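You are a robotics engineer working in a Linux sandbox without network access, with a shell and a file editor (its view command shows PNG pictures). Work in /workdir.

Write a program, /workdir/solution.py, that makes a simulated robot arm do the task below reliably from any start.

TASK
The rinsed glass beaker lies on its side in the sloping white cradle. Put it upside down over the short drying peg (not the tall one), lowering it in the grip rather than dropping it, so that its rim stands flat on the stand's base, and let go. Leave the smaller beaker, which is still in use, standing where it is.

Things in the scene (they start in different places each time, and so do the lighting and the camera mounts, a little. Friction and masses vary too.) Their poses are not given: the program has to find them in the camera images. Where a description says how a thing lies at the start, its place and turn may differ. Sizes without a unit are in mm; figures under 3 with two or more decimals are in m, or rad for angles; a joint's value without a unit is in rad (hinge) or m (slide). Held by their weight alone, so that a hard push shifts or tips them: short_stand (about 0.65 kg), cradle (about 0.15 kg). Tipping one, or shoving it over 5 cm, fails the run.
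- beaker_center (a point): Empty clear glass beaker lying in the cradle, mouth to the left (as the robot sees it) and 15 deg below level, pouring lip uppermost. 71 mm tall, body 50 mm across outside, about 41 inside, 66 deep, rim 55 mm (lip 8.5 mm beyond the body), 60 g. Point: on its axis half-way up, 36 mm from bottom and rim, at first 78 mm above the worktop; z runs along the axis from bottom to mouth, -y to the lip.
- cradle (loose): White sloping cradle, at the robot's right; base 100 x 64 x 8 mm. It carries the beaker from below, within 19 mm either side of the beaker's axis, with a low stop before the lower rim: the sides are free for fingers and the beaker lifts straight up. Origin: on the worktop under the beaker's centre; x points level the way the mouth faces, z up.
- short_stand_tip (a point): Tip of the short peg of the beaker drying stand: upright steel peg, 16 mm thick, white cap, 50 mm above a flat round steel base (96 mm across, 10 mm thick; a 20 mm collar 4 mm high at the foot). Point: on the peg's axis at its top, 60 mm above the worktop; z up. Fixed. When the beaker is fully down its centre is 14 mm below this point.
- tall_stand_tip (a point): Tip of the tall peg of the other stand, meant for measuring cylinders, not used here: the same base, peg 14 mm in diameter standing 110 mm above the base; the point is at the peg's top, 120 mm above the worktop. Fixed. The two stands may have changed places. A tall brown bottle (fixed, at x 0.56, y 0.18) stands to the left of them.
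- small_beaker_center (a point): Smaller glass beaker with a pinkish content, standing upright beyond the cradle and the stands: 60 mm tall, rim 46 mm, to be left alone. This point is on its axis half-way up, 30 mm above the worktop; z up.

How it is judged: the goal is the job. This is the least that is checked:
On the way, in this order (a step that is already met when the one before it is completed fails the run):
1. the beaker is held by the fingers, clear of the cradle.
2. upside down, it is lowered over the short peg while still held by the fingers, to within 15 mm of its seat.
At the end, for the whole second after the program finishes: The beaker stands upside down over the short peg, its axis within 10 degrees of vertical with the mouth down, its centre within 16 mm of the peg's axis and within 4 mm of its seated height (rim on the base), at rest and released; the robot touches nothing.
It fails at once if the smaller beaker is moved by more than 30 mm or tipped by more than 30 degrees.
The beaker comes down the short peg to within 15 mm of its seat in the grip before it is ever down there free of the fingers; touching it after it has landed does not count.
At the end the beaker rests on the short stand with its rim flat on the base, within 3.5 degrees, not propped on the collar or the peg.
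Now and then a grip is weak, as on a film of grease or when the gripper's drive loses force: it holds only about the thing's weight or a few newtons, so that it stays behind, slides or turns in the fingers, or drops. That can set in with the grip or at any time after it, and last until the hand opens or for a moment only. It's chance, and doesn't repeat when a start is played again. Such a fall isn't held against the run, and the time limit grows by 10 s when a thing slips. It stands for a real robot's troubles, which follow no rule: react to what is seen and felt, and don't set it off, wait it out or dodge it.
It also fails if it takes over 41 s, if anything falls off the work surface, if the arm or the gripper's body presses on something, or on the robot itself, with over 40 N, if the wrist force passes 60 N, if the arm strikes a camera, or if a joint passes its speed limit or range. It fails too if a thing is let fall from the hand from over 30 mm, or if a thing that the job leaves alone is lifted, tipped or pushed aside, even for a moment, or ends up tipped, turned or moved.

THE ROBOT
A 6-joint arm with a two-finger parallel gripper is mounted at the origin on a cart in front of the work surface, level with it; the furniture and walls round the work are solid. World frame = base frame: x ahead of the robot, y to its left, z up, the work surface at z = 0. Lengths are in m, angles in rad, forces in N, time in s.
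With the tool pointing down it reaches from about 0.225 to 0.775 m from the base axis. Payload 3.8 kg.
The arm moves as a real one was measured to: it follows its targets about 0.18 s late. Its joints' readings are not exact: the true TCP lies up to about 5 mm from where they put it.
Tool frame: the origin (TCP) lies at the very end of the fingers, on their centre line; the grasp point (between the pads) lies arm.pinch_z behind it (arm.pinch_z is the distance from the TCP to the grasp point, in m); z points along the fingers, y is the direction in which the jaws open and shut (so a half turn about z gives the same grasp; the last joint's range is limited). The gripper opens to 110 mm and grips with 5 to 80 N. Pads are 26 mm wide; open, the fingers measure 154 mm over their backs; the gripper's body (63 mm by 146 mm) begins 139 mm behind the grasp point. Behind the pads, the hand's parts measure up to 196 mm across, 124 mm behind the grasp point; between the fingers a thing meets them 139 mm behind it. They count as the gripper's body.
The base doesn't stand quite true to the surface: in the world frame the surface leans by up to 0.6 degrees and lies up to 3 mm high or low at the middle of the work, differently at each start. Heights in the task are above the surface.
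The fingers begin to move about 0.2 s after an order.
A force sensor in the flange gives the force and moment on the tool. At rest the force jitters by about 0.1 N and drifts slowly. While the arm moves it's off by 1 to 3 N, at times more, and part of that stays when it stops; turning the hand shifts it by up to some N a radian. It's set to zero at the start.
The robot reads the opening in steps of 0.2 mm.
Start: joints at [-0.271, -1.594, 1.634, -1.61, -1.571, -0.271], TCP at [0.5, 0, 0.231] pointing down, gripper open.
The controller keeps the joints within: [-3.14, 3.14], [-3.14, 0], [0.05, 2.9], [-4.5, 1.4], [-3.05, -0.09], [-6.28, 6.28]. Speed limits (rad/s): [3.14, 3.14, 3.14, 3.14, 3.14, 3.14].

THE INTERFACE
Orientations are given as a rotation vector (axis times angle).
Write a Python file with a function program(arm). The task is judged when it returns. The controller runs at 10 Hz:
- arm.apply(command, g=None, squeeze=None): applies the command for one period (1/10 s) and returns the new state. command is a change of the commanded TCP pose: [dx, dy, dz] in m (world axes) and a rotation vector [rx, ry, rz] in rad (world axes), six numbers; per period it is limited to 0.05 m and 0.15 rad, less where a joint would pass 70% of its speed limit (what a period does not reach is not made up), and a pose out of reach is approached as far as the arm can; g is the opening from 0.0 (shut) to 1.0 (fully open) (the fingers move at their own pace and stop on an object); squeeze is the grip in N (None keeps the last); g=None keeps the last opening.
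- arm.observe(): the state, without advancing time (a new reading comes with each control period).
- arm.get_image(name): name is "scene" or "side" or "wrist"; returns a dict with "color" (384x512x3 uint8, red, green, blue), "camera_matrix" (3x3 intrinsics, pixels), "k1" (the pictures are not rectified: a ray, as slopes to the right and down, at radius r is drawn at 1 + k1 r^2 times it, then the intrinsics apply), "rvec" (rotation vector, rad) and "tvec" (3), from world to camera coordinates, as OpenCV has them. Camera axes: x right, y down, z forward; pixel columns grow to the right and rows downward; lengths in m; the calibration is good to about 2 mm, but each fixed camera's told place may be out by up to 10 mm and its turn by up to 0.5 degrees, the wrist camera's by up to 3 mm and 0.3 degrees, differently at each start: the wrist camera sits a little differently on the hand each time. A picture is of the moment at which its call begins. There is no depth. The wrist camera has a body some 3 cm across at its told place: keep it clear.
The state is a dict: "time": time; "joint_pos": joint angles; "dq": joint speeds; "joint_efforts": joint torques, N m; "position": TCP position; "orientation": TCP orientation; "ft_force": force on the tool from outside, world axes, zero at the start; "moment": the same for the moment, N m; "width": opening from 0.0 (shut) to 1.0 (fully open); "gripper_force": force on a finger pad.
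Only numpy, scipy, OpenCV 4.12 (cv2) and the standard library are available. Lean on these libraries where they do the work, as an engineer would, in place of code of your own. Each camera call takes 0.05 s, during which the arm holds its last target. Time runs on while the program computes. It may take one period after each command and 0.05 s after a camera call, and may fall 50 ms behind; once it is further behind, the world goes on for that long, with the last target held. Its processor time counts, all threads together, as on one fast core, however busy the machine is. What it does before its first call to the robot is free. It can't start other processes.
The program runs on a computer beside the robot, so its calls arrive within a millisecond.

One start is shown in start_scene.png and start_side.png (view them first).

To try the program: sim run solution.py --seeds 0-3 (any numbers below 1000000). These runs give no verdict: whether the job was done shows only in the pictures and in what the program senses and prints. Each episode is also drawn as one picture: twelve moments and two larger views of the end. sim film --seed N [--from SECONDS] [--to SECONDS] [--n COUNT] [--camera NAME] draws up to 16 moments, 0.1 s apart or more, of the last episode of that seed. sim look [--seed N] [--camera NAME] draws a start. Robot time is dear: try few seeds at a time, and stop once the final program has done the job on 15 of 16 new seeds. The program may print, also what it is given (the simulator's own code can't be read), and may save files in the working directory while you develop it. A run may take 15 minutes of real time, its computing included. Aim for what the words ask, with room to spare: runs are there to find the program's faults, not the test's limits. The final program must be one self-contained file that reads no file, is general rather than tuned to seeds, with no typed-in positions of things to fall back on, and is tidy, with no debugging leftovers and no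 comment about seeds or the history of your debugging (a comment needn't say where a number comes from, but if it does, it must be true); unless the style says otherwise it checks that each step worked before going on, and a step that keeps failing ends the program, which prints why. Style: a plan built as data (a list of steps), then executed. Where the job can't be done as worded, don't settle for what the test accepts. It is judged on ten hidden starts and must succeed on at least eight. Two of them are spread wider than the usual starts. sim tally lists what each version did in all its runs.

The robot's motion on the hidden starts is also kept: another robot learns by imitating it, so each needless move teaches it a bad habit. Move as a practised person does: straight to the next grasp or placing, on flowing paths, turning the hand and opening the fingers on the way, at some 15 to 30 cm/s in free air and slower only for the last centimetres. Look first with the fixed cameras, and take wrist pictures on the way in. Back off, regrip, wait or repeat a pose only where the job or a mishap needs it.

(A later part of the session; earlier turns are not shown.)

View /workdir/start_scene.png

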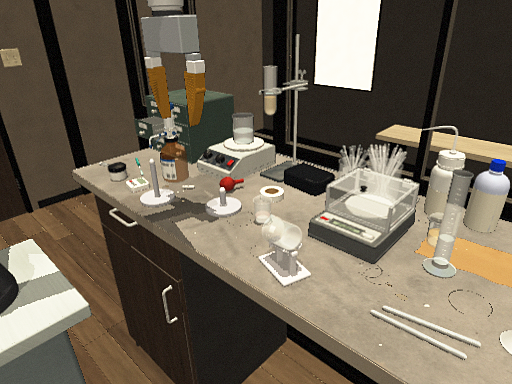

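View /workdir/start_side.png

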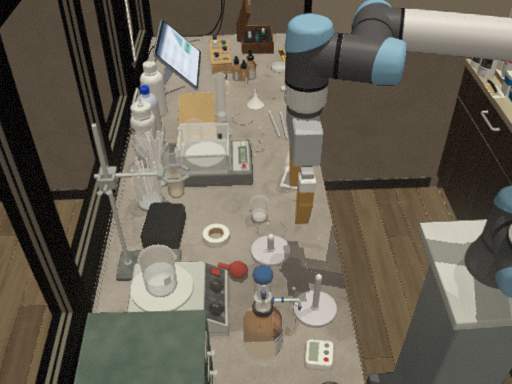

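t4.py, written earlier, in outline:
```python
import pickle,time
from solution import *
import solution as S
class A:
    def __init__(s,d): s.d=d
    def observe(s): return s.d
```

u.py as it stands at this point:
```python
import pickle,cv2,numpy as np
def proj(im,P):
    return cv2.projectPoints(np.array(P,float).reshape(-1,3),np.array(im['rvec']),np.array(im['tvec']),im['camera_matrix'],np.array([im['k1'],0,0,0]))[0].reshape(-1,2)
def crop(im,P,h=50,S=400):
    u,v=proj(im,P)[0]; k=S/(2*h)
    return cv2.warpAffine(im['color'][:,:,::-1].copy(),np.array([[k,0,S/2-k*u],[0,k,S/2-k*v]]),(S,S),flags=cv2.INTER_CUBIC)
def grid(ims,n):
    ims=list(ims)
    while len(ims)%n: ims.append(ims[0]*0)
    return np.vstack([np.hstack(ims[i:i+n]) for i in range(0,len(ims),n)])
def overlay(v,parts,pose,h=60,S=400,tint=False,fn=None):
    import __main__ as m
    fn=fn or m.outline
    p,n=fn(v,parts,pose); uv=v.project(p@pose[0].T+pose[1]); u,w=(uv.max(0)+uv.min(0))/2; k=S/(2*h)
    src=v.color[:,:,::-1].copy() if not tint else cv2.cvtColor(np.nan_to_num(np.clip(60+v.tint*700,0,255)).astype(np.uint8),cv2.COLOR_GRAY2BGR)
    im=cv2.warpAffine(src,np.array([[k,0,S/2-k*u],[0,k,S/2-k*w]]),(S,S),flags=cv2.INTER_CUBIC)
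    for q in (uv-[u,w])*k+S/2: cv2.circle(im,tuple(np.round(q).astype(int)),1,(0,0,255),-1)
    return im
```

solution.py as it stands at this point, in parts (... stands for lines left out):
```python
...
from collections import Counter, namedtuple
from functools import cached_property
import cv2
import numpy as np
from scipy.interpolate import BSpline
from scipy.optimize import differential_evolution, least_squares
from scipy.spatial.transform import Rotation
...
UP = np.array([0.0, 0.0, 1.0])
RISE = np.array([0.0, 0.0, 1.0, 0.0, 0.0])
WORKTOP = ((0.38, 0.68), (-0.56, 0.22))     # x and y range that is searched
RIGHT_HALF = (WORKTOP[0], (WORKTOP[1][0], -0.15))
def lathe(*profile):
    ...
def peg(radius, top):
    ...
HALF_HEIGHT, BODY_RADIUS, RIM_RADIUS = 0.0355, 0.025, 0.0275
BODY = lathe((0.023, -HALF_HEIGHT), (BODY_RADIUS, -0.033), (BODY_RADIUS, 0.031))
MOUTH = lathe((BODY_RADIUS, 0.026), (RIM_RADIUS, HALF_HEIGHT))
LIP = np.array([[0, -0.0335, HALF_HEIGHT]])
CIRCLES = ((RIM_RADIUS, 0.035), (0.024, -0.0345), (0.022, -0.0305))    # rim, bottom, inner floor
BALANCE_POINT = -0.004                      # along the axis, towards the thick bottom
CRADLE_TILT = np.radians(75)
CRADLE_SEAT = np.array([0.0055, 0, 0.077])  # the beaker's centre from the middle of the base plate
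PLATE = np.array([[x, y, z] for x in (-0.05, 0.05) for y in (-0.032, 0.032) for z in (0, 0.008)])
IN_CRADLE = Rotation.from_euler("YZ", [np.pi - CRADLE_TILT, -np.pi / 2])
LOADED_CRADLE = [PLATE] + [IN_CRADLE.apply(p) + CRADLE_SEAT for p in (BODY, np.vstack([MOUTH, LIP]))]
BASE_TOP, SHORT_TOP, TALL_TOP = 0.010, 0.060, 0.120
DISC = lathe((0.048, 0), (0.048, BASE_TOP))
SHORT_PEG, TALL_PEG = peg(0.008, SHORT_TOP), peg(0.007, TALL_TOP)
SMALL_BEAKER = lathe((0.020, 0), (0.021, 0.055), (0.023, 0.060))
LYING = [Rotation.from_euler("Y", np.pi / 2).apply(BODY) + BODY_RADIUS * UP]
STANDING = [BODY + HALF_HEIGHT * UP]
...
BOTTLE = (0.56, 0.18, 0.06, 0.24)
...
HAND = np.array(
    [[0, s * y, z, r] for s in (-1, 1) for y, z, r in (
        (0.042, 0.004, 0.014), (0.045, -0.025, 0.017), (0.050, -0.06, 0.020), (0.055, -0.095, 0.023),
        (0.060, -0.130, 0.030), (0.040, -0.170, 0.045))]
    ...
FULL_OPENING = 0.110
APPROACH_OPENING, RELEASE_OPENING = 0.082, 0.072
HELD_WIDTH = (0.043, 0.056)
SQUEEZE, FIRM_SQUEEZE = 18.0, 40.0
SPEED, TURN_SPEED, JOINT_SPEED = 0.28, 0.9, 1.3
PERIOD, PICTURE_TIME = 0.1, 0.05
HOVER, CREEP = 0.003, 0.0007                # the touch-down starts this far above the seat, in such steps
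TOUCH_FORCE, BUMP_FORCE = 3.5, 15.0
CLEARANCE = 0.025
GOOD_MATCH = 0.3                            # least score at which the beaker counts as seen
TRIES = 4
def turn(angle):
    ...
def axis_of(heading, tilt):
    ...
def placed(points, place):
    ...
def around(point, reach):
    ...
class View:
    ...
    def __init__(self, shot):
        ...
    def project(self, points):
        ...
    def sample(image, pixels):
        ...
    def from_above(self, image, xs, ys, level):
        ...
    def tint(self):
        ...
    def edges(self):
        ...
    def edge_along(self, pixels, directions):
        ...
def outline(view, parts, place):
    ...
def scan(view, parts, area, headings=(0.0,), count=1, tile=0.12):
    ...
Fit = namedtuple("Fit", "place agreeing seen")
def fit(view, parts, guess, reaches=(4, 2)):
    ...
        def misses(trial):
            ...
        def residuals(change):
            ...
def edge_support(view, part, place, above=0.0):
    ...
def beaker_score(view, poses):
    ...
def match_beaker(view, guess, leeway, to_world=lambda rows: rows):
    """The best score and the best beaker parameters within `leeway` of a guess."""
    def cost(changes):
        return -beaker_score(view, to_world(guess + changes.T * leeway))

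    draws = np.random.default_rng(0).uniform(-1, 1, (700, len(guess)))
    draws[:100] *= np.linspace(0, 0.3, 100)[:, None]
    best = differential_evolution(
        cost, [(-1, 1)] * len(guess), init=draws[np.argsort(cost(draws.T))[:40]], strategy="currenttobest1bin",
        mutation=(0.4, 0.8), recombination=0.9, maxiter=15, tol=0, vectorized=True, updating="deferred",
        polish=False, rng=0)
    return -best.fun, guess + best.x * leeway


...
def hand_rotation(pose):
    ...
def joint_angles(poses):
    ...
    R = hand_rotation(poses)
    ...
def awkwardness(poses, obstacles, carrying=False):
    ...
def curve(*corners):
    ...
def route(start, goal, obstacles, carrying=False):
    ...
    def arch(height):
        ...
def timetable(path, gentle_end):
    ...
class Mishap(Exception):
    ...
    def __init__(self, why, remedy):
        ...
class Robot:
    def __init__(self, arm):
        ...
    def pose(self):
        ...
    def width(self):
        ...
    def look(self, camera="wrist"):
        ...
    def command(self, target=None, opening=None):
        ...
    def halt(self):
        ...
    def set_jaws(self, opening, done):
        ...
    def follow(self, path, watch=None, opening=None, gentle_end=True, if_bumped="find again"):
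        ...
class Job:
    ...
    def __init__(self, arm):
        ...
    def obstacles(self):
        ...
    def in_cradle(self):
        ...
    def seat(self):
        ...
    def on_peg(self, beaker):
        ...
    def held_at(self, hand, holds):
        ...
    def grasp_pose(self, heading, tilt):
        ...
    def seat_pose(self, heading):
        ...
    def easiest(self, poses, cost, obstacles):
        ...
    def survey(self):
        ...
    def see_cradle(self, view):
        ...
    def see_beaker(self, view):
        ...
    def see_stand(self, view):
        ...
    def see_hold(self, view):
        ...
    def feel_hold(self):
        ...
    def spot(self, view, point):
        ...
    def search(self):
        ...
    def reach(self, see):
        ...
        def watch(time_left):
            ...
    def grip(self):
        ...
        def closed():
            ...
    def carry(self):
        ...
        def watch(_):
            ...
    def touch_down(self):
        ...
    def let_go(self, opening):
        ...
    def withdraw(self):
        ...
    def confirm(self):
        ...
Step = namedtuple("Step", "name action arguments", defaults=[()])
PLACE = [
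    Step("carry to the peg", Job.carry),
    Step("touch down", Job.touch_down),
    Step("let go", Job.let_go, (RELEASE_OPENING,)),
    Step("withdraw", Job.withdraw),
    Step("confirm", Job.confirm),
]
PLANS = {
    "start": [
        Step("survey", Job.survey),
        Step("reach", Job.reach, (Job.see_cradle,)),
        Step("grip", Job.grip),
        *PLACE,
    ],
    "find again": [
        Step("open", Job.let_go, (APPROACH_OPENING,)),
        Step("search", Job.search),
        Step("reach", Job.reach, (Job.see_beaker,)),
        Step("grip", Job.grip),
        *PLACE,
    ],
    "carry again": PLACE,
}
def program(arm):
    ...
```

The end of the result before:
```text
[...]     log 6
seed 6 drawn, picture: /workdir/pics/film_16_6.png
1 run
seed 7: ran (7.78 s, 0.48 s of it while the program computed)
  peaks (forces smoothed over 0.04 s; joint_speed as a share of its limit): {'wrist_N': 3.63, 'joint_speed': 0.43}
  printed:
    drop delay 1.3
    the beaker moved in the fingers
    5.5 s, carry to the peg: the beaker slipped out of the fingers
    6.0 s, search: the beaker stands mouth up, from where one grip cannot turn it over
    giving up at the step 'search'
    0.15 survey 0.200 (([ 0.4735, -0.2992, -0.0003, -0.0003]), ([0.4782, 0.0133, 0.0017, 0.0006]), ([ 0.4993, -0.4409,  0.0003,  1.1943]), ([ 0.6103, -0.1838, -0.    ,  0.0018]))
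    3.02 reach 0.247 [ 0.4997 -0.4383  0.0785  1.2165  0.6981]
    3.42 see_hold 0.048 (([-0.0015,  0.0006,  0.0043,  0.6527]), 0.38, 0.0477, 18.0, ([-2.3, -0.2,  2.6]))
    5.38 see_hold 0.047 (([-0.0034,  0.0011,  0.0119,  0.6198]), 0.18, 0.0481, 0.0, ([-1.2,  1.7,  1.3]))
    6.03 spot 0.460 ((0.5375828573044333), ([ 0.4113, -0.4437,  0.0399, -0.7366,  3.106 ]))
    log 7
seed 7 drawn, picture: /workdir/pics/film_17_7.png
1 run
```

```bash
cd /workdir; cat > t7.py <<'E'
import sys
from t4 import *
from u import grid
o=[]
for a in sys.argv[1:]:
    k,ts=a.split(':'); F=load(int(k))
    for t in ts.split(','):
        f=min(F,key=lambda f:abs(f[3]-float(t))); im=f[0].color[:,:,::-1].copy(); cv2.putText(im,f'{k} t={f[3]:.2f} w={f[2]:.3f}',(5,18),0,.6,(0,255,255),2); o.append(im)
cv2.imwrite('d/a.png',grid(o,4))
E
python3 t7.py 4:3.9,4.4,5.0,8.3 5:4.6,5.4,7.4,11.2 6:4.7,5.5,8.3,8.8 7:5.0,5.2,5.4,6
```

View /workdir/d/a.png

View /workdir/pics/film_15_5.png

View /workdir/pics/film_16_6.png

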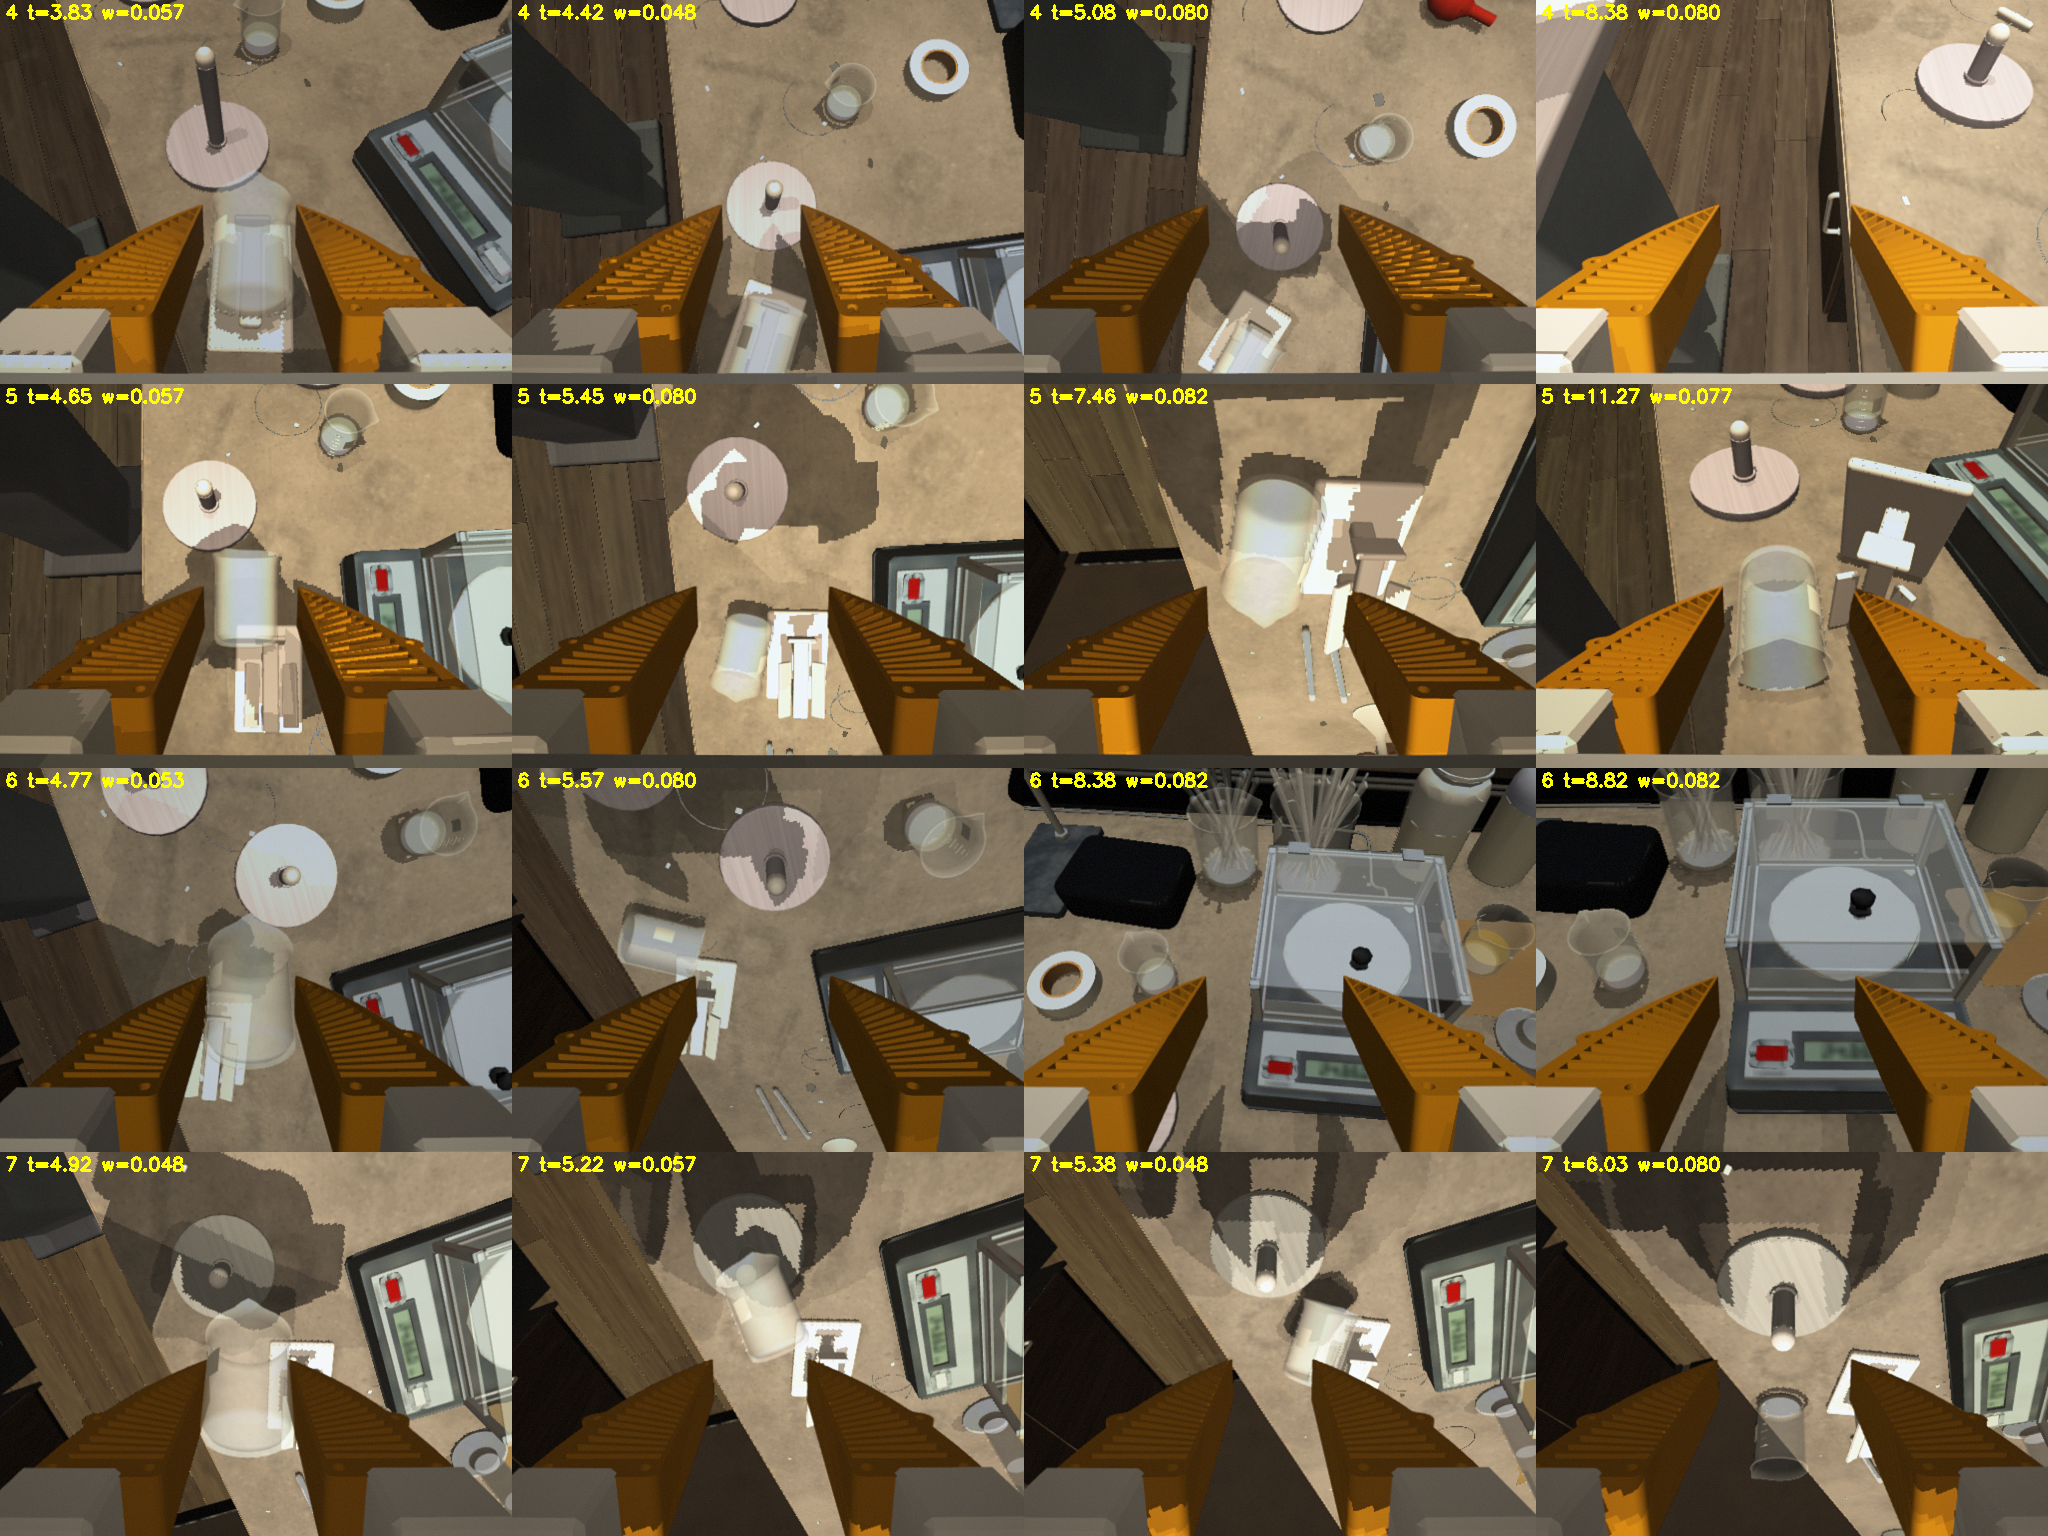

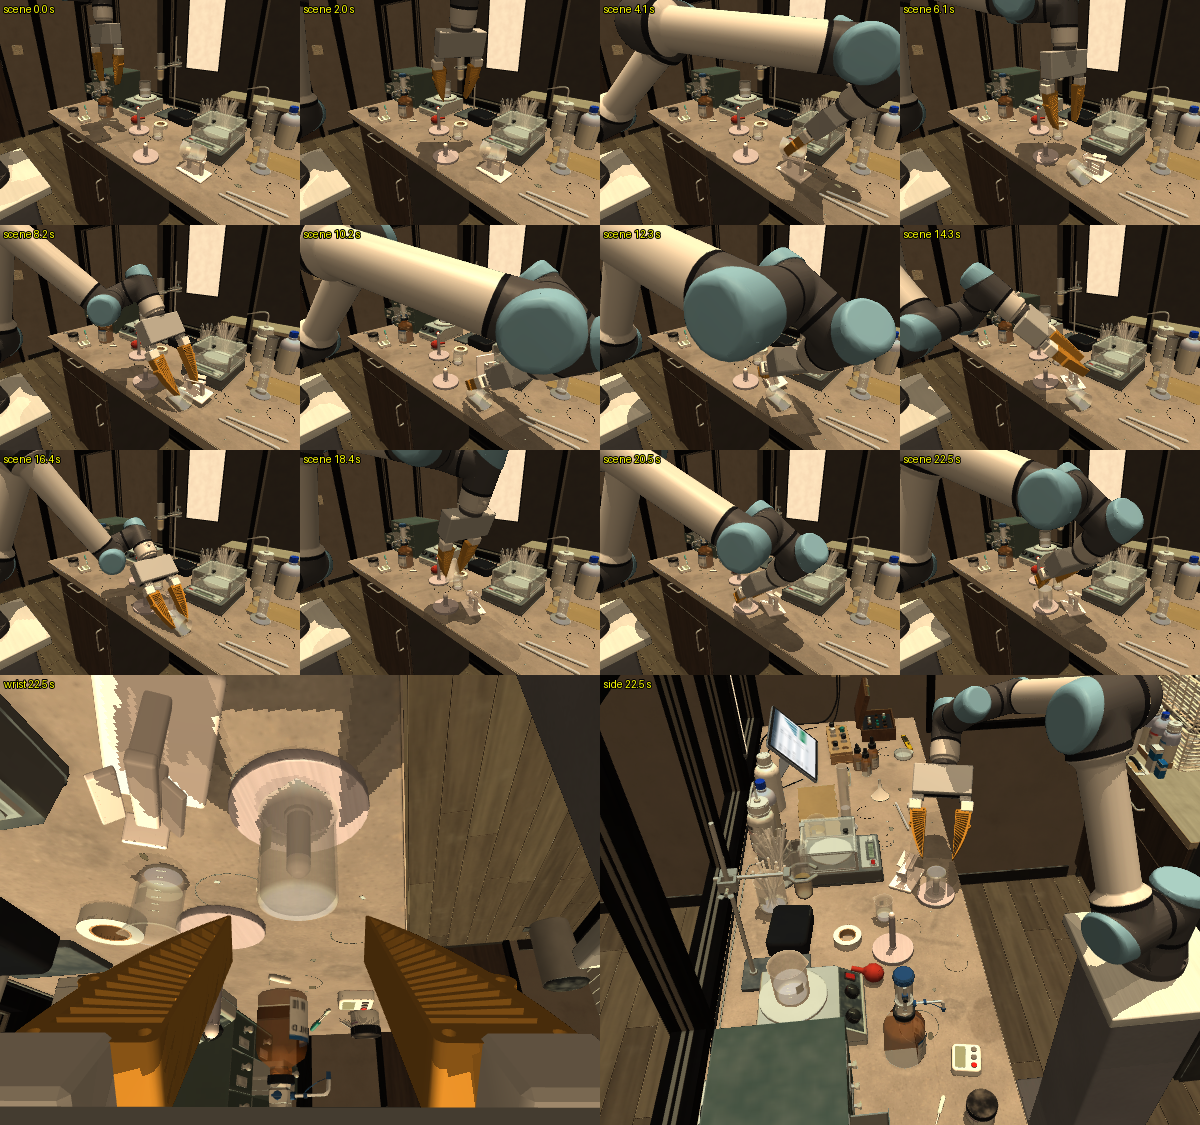

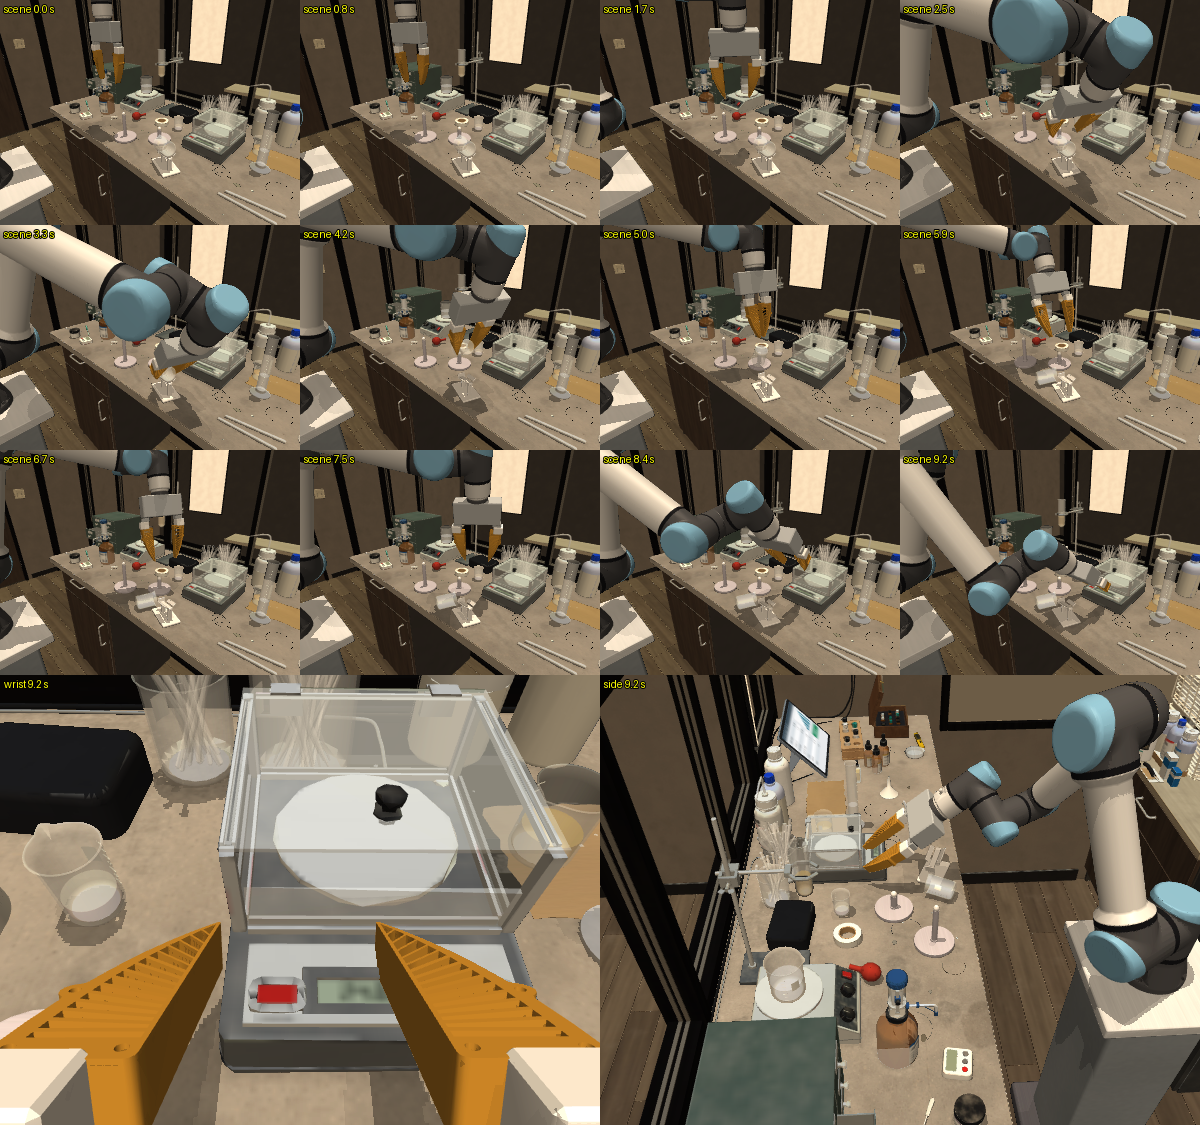

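```bash
cd /workdir; cat solution.py dbg.py rec.py > dev.py; sim run dev.py --seeds 10-17 | grep -v -e drawn -e ' reach ' -e ' carry [0-9]'
```

```text
seed 10: ran (9.24 s, 0.09 s of it while the program computed)
  peaks (forces smoothed over 0.04 s; joint_speed as a share of its limit): {'wrist_N': 8.02, 'joint_speed': 0.43}
  printed:
    the beaker stands upside down over the short peg
    0.10 survey 0.263 (([ 0.5221, -0.1082,  0.0014, -0.0062]), ([0.451 , 0.095 , 0.0018, 0.0131]), ([ 0.5067, -0.4196,  0.0014,  1.4296]), ([ 0.5883, -0.2656,  0.    ,  0.0039]))
    3.54 see_hold 0.052 (([-0.0023,  0.002 ,  0.007 ,  0.6014]), 0.43, 0.0475, 18.0, ([ 1.2, -0.3, -1.3]))
    5.94 see_hold 0.048 (([-0.0023,  0.002 ,  0.007 ,  0.6014]), 0.49, 0.0475, 18.0, ([ 1. , -1.6,  0.9]))
    6.99 touch_down 0.011 (([ 0.0002, -0.0002, -0.0011]), ([-0.2, -0.1,  0.4,  0.6,  0.7,  0.6,  1.8,  7. ,  9.5]))
    7.89 confirm 0.030 (0.48, ([ 0.0002,  0.0003, -0.0004, -0.7208, -0.0064]))
    log 8
seed 11: ran (9.12 s, 0.07 s of it while the program computed)
  peaks (forces smoothed over 0.04 s; joint_speed as a share of its limit): {'wrist_N': 6.21, 'joint_speed': 0.43}
  printed:
    the beaker stands upside down over the short peg
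    0.10 survey 0.194 (([ 0.5335, -0.118 , -0.0001, -0.0003]), ([ 0.5276, -0.2651, -0.0002,  0.0058]), ([ 0.4515, -0.4383, -0.002 ,  1.0952]), ([ 0.6508, -0.2368,  0.    , -0.0068]))
    3.37 see_hold 0.044 (([-0.0026, -0.0012,  0.005 ,  0.6215]), 0.37, 0.0475, 18.0, ([ 0.1, -1. ,  0.2]))
    5.92 see_hold 0.040 (([-0.003 , -0.0014,  0.0073,  0.598 ]), 0.52, 0.0475, 18.0, ([ 2.5,  2.6, -0.7]))
    6.87 touch_down 0.010 (([ 0.    , -0.0001, -0.0006]), ([-0.6, -0.8, -0.7, -0.3, -0.6, -0.3, -0.5,  3.2,  6.4]))
    7.77 confirm 0.059 (0.46, ([ 0.0006, -0.001 , -0.0001, -0.6916,  0.0401]))
    log 11
seed 12: ran (9.51 s, 0.06 s of it while the program computed)
  peaks (forces smoothed over 0.04 s; joint_speed as a share of its limit): {'wrist_N': 8.99, 'joint_speed': 0.47}
  printed:
    the beaker stands upside down over the short peg
    0.10 survey 0.219 (([ 0.4746,  0.0759,  0.001 , -0.0122]), ([ 0.5465, -0.0935,  0.0018, -0.0053]), ([ 0.4718, -0.2531,  0.0012,  0.7357]), ([ 0.5747, -0.1898, -0.0006,  0.0127]))
    2.91 see_hold 0.055 (([-0.0021,  0.0003,  0.0059,  0.628 ]), 0.35, 0.0477, 18.0, ([-0.8,  0.4,  1. ]))
    6.51 see_hold 0.044 (([-0.0029,  0.0003,  0.0048,  0.6143]), 0.51, 0.0477, 18.0, ([-0.7,  0.6,  0.3]))
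    7.26 touch_down 0.009 (([0.0001, 0.0001, 0.0008]), ([ 0.1,  0.3,  0.3,  1. ,  0.6,  0.6,  1.9,  5.2, 10.6]))
    8.16 confirm 0.035 (0.56, ([-0.0005,  0.0028, -0.0004,  1.4158,  0.0353]))
    log 9
seed 13: ran (8.79 s, 0.09 s of it while the program computed)
  peaks (forces smoothed over 0.04 s; joint_speed as a share of its limit): {'wrist_N': 5.65, 'joint_speed': 0.45}
  printed:
    the beaker stands upside down over the short peg
    0.10 survey 0.257 (([ 0.5658, -0.1933,  0.0005, -0.009 ]), ([ 0.4497, -0.0863,  0.0008,  0.0042]), ([ 0.4903, -0.369 ,  0.    ,  1.1613]), None)
    3.29 see_hold 0.060 (([-0.0016, -0.0017,  0.0045,  0.6477]), 0.38, 0.0475, 18.0, ([ 0.8, -3.3, -2.2]))
    5.69 see_hold 0.048 (([-0.0024, -0.0016,  0.005 ,  0.6275]), 0.42, 0.0475, 18.0, ([ 2.2,  0.3, -0.1]))
    6.54 touch_down 0.010 (([ 0.0001, -0.0002,  0.0004]), ([-0.1,  0.7,  0.1,  0.2,  0.1,  1.1,  3.5,  5.5,  7.4]))
    7.44 confirm 0.052 (0.57, ([0.0007, 0.0013, 0.0009, 0.4829, 0.0043]))
    log 10
seed 14: ran (9.46 s, 0.06 s of it while the program computed)
  peaks (forces smoothed over 0.04 s; joint_speed as a share of its limit): {'wrist_N': 7.28, 'joint_speed': 0.45}
  printed:
    the beaker stands upside down over the short peg
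    0.10 survey 0.186 (([ 0.5052, -0.0223,  0.0012,  0.0021]), ([ 0.5925, -0.209 ,  0.0002, -0.0075]), ([ 0.4995, -0.4004,  0.0001,  1.4366]), None)
    3.46 see_hold 0.056 (([-0.0019, -0.0006,  0.0077,  0.6026]), 0.48, 0.0475, 18.0, ([0.1, 1.1, 1. ]))
    6.16 see_hold 0.032 (([-0.0019, -0.0006,  0.0077,  0.6026]), 0.48, 0.0475, 18.0, ([ 0.7,  0.5, -0.7]))
    7.21 touch_down 0.013 (([ 0.0002, -0.0001, -0.001 ]), ([-0.6, -0.6, -0.2, -0.3, -0.5, -0.7,  0.6,  5. ,  7.7]))
    8.11 confirm 0.049 (0.52, ([-0.0006,  0.0008,  0.    ,  0.5503,  0.0143]))
    log 12
seed 15: ran (10.02 s, 0.12 s of it while the program computed)
  peaks (forces smoothed over 0.04 s; joint_speed as a share of its limit): {'wrist_N': 8.08, 'joint_speed': 0.45}
  printed:
    the beaker stands upside down over the short peg
    0.10 survey 0.220 (([ 0.4956, -0.0193,  0.0014, -0.003 ]), ([ 0.5016, -0.2043, -0.0003,  0.0054]), ([ 0.4564, -0.396 , -0.0014,  1.6262]), ([ 0.6013, -0.1881, -0.0001, -0.0099]))
    3.72 see_hold 0.052 (([-0.0023, -0.    ,  0.0033,  0.6109]), 0.27, 0.0475, 18.0, ([-3.1, -0.7,  0.2]))
    6.42 see_hold 0.044 (([-0.0027,  0.0029,  0.0074,  0.6178]), 0.47, 0.0475, 18.0, ([-2.5, -2. , -0.3]))
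    7.77 touch_down 0.017 (([ 0.0003, -0.0002, -0.003 ]), ([-0.5, -0.1, -0.4,  1.1,  1. ,  1.1,  2.3,  6.6,  8.7]))
    8.67 confirm 0.061 (0.59, ([ 0.0022, -0.0027, -0.0005, -0.5331,  0.0496]))
    log 15
seed 16: ran (9.31 s, 0.11 s of it while the program computed)
  peaks (forces smoothed over 0.04 s; joint_speed as a share of its limit): {'wrist_N': 7.92, 'joint_speed': 0.45}
  printed:
    the beaker stands upside down over the short peg
    0.10 survey 0.277 (([ 0.5147, -0.2092,  0.0011,  0.0015]), ([ 0.4527, -0.0981,  0.0013,  0.0078]), ([ 0.5172, -0.3976,  0.0006,  1.1102]), ([ 0.6348, -0.256 ,  0.0001, -0.    ]))
    3.31 see_hold 0.048 (([-0.0017,  0.0005,  0.0071,  0.63  ]), 0.39, 0.0475, 18.0, ([2.8, 2. , 1.2]))
    6.01 see_hold 0.034 (([-0.0025,  0.0004,  0.0065,  0.6018]), 0.5, 0.0475, 18.0, ([ 2.4,  3. , -0.8]))
    7.06 touch_down 0.013 (([ 0.0002, -0.0002, -0.001 ]), ([ 0. , -0. , -0.3, -0.2, -0.6, -0.5,  1.9,  6.8,  8.5]))
    7.96 confirm 0.051 (0.56, ([ 0.0002,  0.0003,  0.0002, -1.3003,  0.0091]))
    log 13
seed 17: ran (9.92 s, 0.12 s of it while the program computed)
  peaks (forces smoothed over 0.04 s; joint_speed as a share of its limit): {'wrist_N': 6.05, 'joint_speed': 0.48}
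  printed:
    the beaker stands upside down over the short peg
    0.10 survey 0.204 (([ 0.5052,  0.0286,  0.0029, -0.0026]), ([ 0.474 , -0.2054,  0.0004, -0.0088]), ([ 0.5204, -0.3292,  0.0014,  1.0414]), ([ 0.5964, -0.247 , -0.    , -0.001 ]))
    3.17 see_hold 0.060 (([-0.0013,  0.0003,  0.0063,  0.6453]), 0.36, 0.0475, 18.0, ([-1. ,  0. ,  1.2]))
    6.62 see_hold 0.040 (([-0.0021,  0.0004,  0.0041,  0.6367]), 0.47, 0.0475, 18.0, ([ 0.5, -2.6,  0.6]))
    7.67 touch_down 0.014 (([ 0.0006, -0.0007,  0.0005]), ([-0.5, -0.8, -0.3, -0. , -0.3,  0.7,  2.4,  4.2,  7.1]))
    8.57 confirm 0.037 (0.52, ([ 0.0002, -0.0011,  0.0006,  1.3169,  0.0167]))
    log 14
8 run
```

```bash
cd /workdir; cat > t8.py <<'E'
from t4 import *
from u import grid
def fr(k,t): return min(load(k),key=lambda f:abs(f[3]-t))
cases=[(5,5.45,(.446,-.42)),(5,7.46,(.446,-.42)),(5,11.27,(.44,-.416)),(6,5.57,(.43,-.29)),(7,6.03,(.41,-.44))]
for k,t,p in cases:
    v=fr(k,t)[0]; area=around(np.array(p),.06)
    print(k,t)
    for x,y,_,h in scan(v,LYING,area,np.radians(np.arange(0,180,15)),count=2):
        for fl in (0,np.pi):
            g=np.array([x,y,.028,h+fl,np.pi/2+.04]); s,q=match_beaker(v,g,np.array([.012,.012,.004,.2,.07])); s,q=match_beaker(v,q,np.array([.003,.003,.003,.05,.05]))
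            print('  lying',g[[0,1,3]],round(s,2),q)
    for x,y,_,h in scan(v,STANDING,area,count=1):
        for tl in (0,np.pi):
            s,q=match_beaker(v,np.array([x,y,.0365,0,tl]),np.array([.008,.008,.004,0,0])); print('  stand',round(s,2),q)
o=[]
for k in (4,5,6,7,8,10,12,15):
    L=pickle.load(open(f'd/run{k}.pkl','rb')); V=[View(x[2]) for x in L if x[0]!='cmd'][:4]
    if k<8: V=V[1:]
    xs,ys=np.arange(.34,.75,.003),np.arange(-.6,.25,.003)
    m=[np.abs(v.from_above(cv2.blur(v.tint,(3,3)),xs,ys,0))<.035 for v in V[:3]]
    o.append(cv2.resize(np.dstack(m).astype(np.uint8)*255,None,fx=1.8,fy=1.8))
cv2.imwrite('d/a.png',grid(o,8))
E
OMP_NUM_THREADS=1 python3 t8.py
```

View /workdir/d/a.png

```text
5 5.45
  lying [ 0.449 -0.417  1.309] 0.33 [ 0.4477 -0.4247  0.0228  1.1941  1.7014]
  lying [ 0.449  -0.417   4.4506] 0.32 [ 0.4467 -0.4155  0.0251  4.4485  1.6279]
  lying [ 0.503  -0.444   1.5708] 0.18 [ 0.502  -0.4492  0.0261  1.5493  1.5321]
  lying [ 0.503  -0.444   4.7124] 0.15 [ 0.5033 -0.4462  0.0259  4.579   1.623 ]
  stand 0.28 [ 0.446  -0.4219  0.0383  0.      0.    ]
  stand 0.27 [ 0.4464 -0.4181  0.0325  0.      3.1416]
5 7.46
  lying [ 0.446 -0.417  1.309] 0.38 [ 0.4425 -0.4233  0.0242  1.4161  1.6892]
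  lying [ 0.446  -0.417   4.4506] 0.3 [ 0.4473 -0.4171  0.0227  4.403   1.6179]
  lying [ 0.485 -0.408  0.   ] 0.31 [ 0.4923 -0.4161  0.0304 -0.0511  1.6487]
  lying [ 0.485  -0.408   3.1416] 0.22 [ 0.4963 -0.4019  0.0305  3.1317  1.558 ]
  stand 0.19 [ 0.4525 -0.3971  0.0389  0.      0.    ]
  stand 0.25 [ 0.4566 -0.3941  0.0369  0.      3.1416]
5 11.27
  lying [ 0.443 -0.419  1.309] 0.19 [ 0.4391 -0.4253  0.0275  1.2516  1.6441]
  lying [ 0.443  -0.419   4.4506] 0.32 [ 0.4421 -0.4176  0.0272  4.4726  1.6098]
  lying [ 0.434 -0.458  1.309] 0.2 [ 0.4443 -0.4586  0.0298  1.3477  1.6568]
  lying [ 0.434  -0.458   4.4506] 0.24 [ 0.4436 -0.4513  0.0312  4.5403  1.6759]
  stand 0.18 [ 0.447  -0.4382  0.0363  0.      0.    ]
  stand 0.17 [ 0.4434 -0.4387  0.034   0.      3.1416]
6 5.57
  lying [ 0.442 -0.272  2.618] 0.28 [ 0.4515 -0.2642  0.0285  2.6462  1.5764]
  lying [ 0.442  -0.272   5.7596] 0.31 [ 0.4461 -0.2719  0.0303  5.7395  1.606 ]
  lying [ 0.463 -0.347  1.309] 0.17 [ 0.4621 -0.3547  0.0238  1.2084  1.7002]
  lying [ 0.463  -0.347   4.4506] 0.21 [ 0.4658 -0.3466  0.0263  4.2486  1.5119]
  stand 0.21 [ 0.4534 -0.2393  0.0325  0.      0.    ]
  stand 0.15 [ 0.4491 -0.2478  0.0337  0.      3.1416]
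7 6.03
  lying [ 0.404 -0.461  1.309] 0.27 [ 0.4101 -0.454   0.0245  1.1523  1.6244]
  lying [ 0.404  -0.461   4.4506] 0.36 [ 0.4057 -0.462   0.0258  4.3561  1.6967]
  lying [ 0.386  -0.5     1.0472] 0.27 [ 0.3856 -0.4982  0.0245  1.1     1.6195]
  lying [ 0.386  -0.5     4.1888] 0.25 [ 0.3887 -0.4952  0.0299  4.2101  1.5548]
  stand 0.4 [ 0.4046 -0.465   0.0325  0.      0.    ]
  stand 0.48 [ 0.4044 -0.462   0.0325  0.      3.1416]
```

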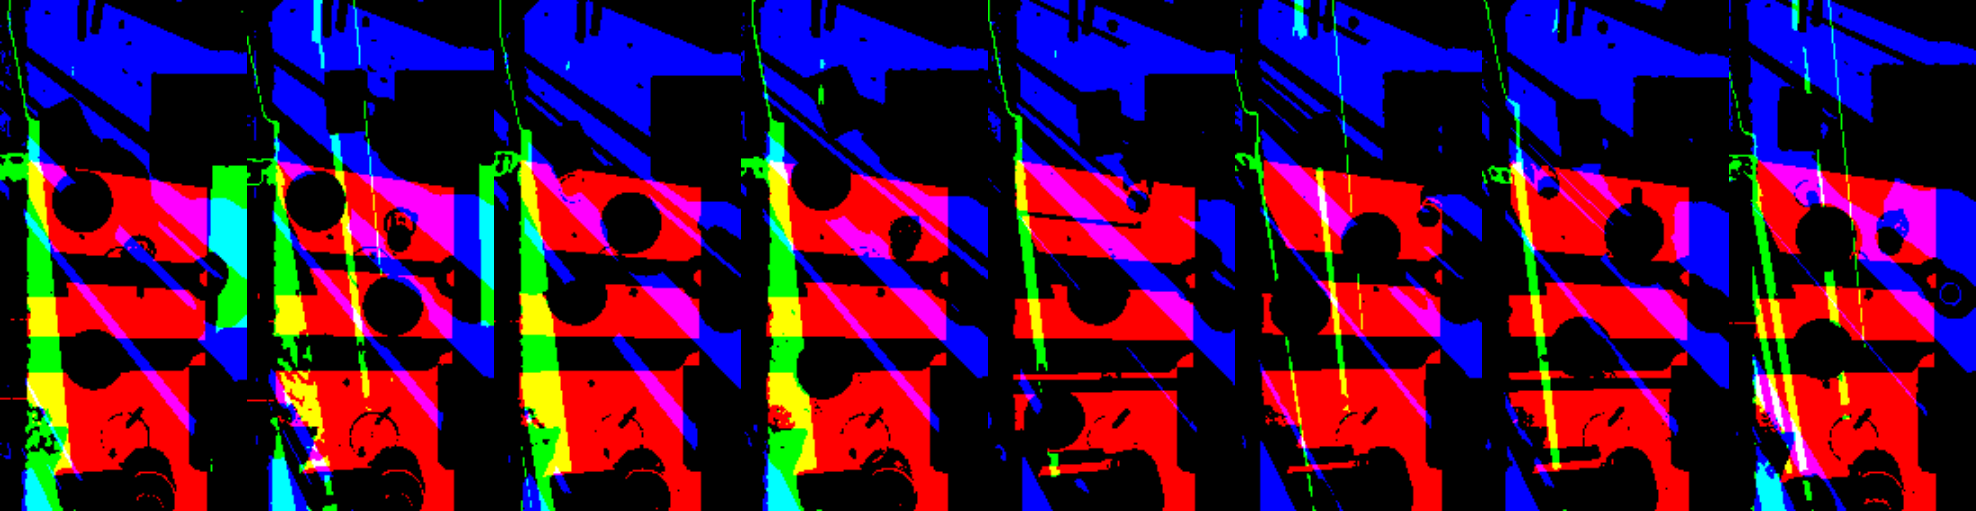

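```bash
cd /workdir; cat > t9.py <<'E'
from t4 import *
from u import grid
def fr(k,t): return min(load(k),key=lambda f:abs(f[3]-t))
cases=[(5,5.45,(.446,-.417)),(5,7.46,(.446,-.417)),(5,11.27,(.44,-.416)),(6,5.57,(.446,-.272)),(7,6.03,(.405,-.46))]
rows=[[],[],[]]
for k,t,p in cases:
    v=fr(k,t)[0]; u,w=v.project(np.r_[p,.028]); h=85 if t>7 else 60; kk=200/h
    W=lambda im:cv2.warpAffine(im,np.array([[kk,0,200-kk*u],[0,kk,200-kk*w]]),(400,400),flags=cv2.INTER_CUBIC)
    rows[0].append(W(v.color[:,:,::-1].copy())); rows[1].append(W(np.dstack([np.nan_to_num(np.clip(60+v.tint*800,0,255)).astype(np.uint8)]*3))); rows[2].append(W(np.dstack([(np.linalg.norm(v.edges,axis=-1)*255).astype(np.uint8)]*3)))
cv2.imwrite('d/a.png',grid(sum(rows,[]),5))
E
OMP_NUM_THREADS=1 python3 t9.py
```

View /workdir/d/a.png

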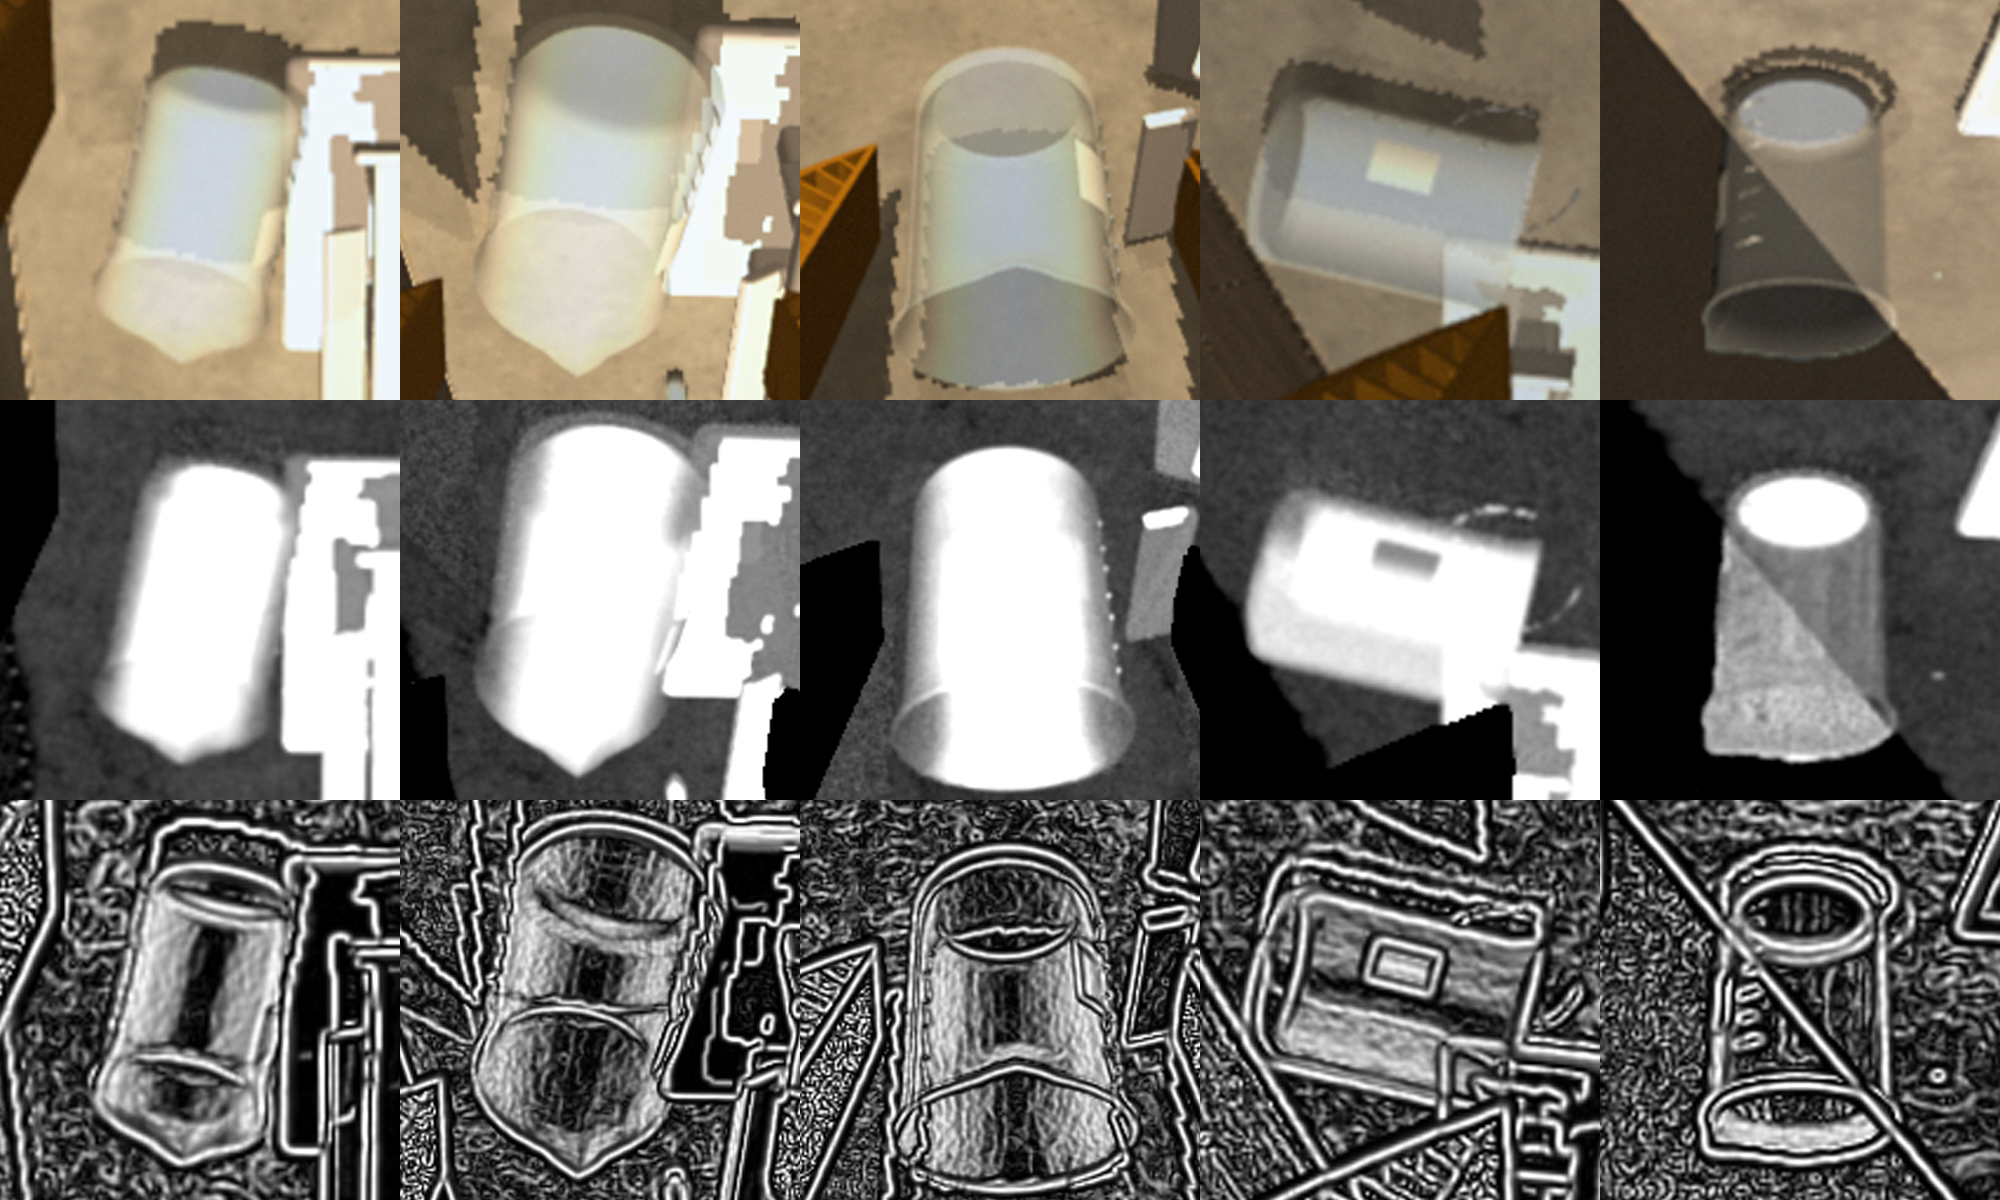

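```bash
cd /workdir; cat > t10.py <<'E'
from t4 import *
import copy,sys
from multiprocessing import Pool
def fr(k,t): return min(load(k),key=lambda f:abs(f[3]-t))
def sc(view,poses,lip,N=24):
    centre, axis = poses[:, None, :3], axis_of(poses[:, 3], poses[:, 4])[:, None]
    side = np.cross(axis, centre - view.eye); side /= np.linalg.norm(side, axis=-1, keepdims=True) + 1e-9
    front = np.cross(axis, side)
    a = (np.arange(N)[:, None] + 0.25) * 2*np.pi / N
    radial, tangent = np.cos(a) * side + np.sin(a) * front, np.cos(a) * front - np.sin(a) * side
    z = np.linspace(-0.026, 0.022, 6)[:, None]
    P=[centre + h * axis + r * radial for r, h in CIRCLES]; T=[tangent]*3
    if lip:
        d=turn(a-poses[:,5,None,None]); w=np.maximum(1-np.abs(d)/.6,0)
        P[0]=P[0]+.006*w*w*radial; T[0]=tangent-np.sign(d)*.006*2*w/.6/.029*radial
    points = np.hstack(P+ [centre + z * axis + s * BODY_RADIUS * side for s in (-1, 1)])
    along = np.hstack(T + [np.repeat(axis, 2 * len(z), 1)])
    pixels = view.project(points)
    e=view.edge_along(pixels, view.project(points + 1e-4 * along) - pixels)
    return e.mean(1)
cases=[(5,5.45,(.447,-.417,.026,4.45,1.6)),(5,7.46,(.447,-.417,.026,4.45,1.6)),(5,11.27,(.442,-.417,.026,4.47,1.6)),(6,5.57,(.446,-.272,.028,5.75,1.6)),(7,6.03,(.406,-.455,.035,0,np.pi))]
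def job(a):
    (k,t,g),hp,lip=a
    v=fr(k,t)[0]; g=np.array(g)
    if hp: v.edges=v.edges-hp*cv2.GaussianBlur(v.edges,(0,0),2.5)
    out=[]
    for fl in (0,1):
        q=g.copy()
        if fl: q[3]+=np.pi*(g[4]<3); q[4]=g[4] if g[4]<3 else 0
        q=np.r_[q,0]; L=np.array([.01,.01,.007,.12,.08,3.2])
        r=min((differential_evolution(lambda c:-sc(v,q+c.T*L,lip),[(-1,1)]*6,vectorized=True,updating='deferred',polish=False,maxiter=70,popsize=20,tol=0,rng=s,strategy='currenttobest1bin',mutation=(.4,.9),recombination=.9) for s in range(2)),key=lambda r:r.fun)
        out.append((round(-float(r.fun),2),(q+r.x*L).round(3)))
    return f'{k} {t} hp{hp} lip{lip} {out[0][0]} {out[1][0]} {out[0][1]} {out[1][1]}'
for r in Pool(4).map(job,[(c,hp,lip) for hp in (0,1) for lip in (0,1) for c in cases]): print(r)
E
OMP_NUM_THREADS=1 python3 t10.py
```

```text
5 5.45 hp0 lip0 0.33 0.33 [ 0.447 -0.417  0.023  4.435  1.626 -0.973] [ 0.448 -0.426  0.019  7.491  1.68  -2.071]
5 7.46 hp0 lip0 0.4 0.34 [ 0.444 -0.42   0.019  4.455  1.63  -0.107] [ 0.444 -0.421  0.023  7.612  1.657  1.689]
5 11.27 hp0 lip0 0.4 0.2 [ 0.442 -0.416  0.022  4.484  1.587 -1.29 ] [ 0.441 -0.425  0.026  7.637  1.638  0.007]
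6 5.57 hp0 lip0 0.32 0.28 [ 0.451 -0.262  0.032  5.756  1.568 -1.233] [ 0.453 -0.263  0.032  8.94   1.58   1.57 ]
7 6.03 hp0 lip0 0.57 0.56 [ 0.405 -0.46   0.029 -0.111  3.137  1.207] [ 0.403 -0.463  0.03   0.054  0.014 -1.859]
5 5.45 hp0 lip1 0.35 0.35 [ 0.447 -0.417  0.023  4.433  1.63  -0.72 ] [ 0.448 -0.426  0.019  7.492  1.68   0.852]
5 7.46 hp0 lip1 0.41 0.38 [ 0.444 -0.42   0.019  4.455  1.631 -0.735] [ 0.442 -0.417  0.028  7.67   1.677  1.318]
5 11.27 hp0 lip1 0.43 0.21 [ 0.442 -0.416  0.022  4.485  1.582  1.53 ] [ 0.441 -0.425  0.026  7.635  1.631 -0.764]
6 5.57 hp0 lip1 0.32 0.3 [ 0.443 -0.274  0.027  5.76   1.633  0.219] [ 0.452 -0.263  0.031  8.94   1.579 -0.211]
7 6.03 hp0 lip1 0.58 0.57 [ 0.405 -0.46   0.029 -0.114  3.134  0.853] [ 0.403 -0.463  0.03   0.055  0.016 -0.984]
5 5.45 hp1 lip0 0.16 0.12 [ 0.447 -0.416  0.024  4.433  1.623 -0.157] [ 0.447 -0.416  0.029  7.696  1.552  1.284]
5 7.46 hp1 lip0 0.17 0.12 [ 0.444 -0.42   0.019  4.455  1.629  2.306] [ 0.444 -0.422  0.021  7.623  1.647 -0.303]
5 11.27 hp1 lip0 0.19 0.14 [ 0.442 -0.416  0.022  4.484  1.591 -0.053] [ 0.441 -0.425  0.027  7.638  1.631 -0.639]
6 5.57 hp1 lip0 0.19 0.18 [ 0.444 -0.274  0.027  5.764  1.637  1.061] [ 0.451 -0.264  0.031  8.957  1.592 -0.247]
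7 6.03 hp1 lip0 0.21 0.21 [ 0.41  -0.447  0.038 -0.074  3.08  -0.922] [ 0.403 -0.463  0.03  -0.023  0.015 -0.882]
5 5.45 hp1 lip1 0.18 0.11 [ 0.447 -0.416  0.024  4.432  1.623  1.522] [ 0.44  -0.413  0.03   7.63   1.558 -2.446]
5 7.46 hp1 lip1 0.18 0.13 [ 0.445 -0.42   0.019  4.457  1.63  -0.717] [ 0.444 -0.422  0.021  7.62   1.639 -0.115]
5 11.27 hp1 lip1 0.21 0.14 [ 0.442 -0.416  0.022  4.483  1.584  1.522] [ 0.441 -0.425  0.027  7.639  1.641  2.912]
6 5.57 hp1 lip1 0.2 0.19 [ 0.443 -0.274  0.026  5.763  1.636  0.223] [ 0.451 -0.265  0.03   8.954  1.598  0.897]
7 6.03 hp1 lip1 0.22 0.22 [ 0.41  -0.448  0.038  0.118  3.164 -2.405] [ 0.403 -0.463  0.03   0.091  0.014  0.18 ]
```

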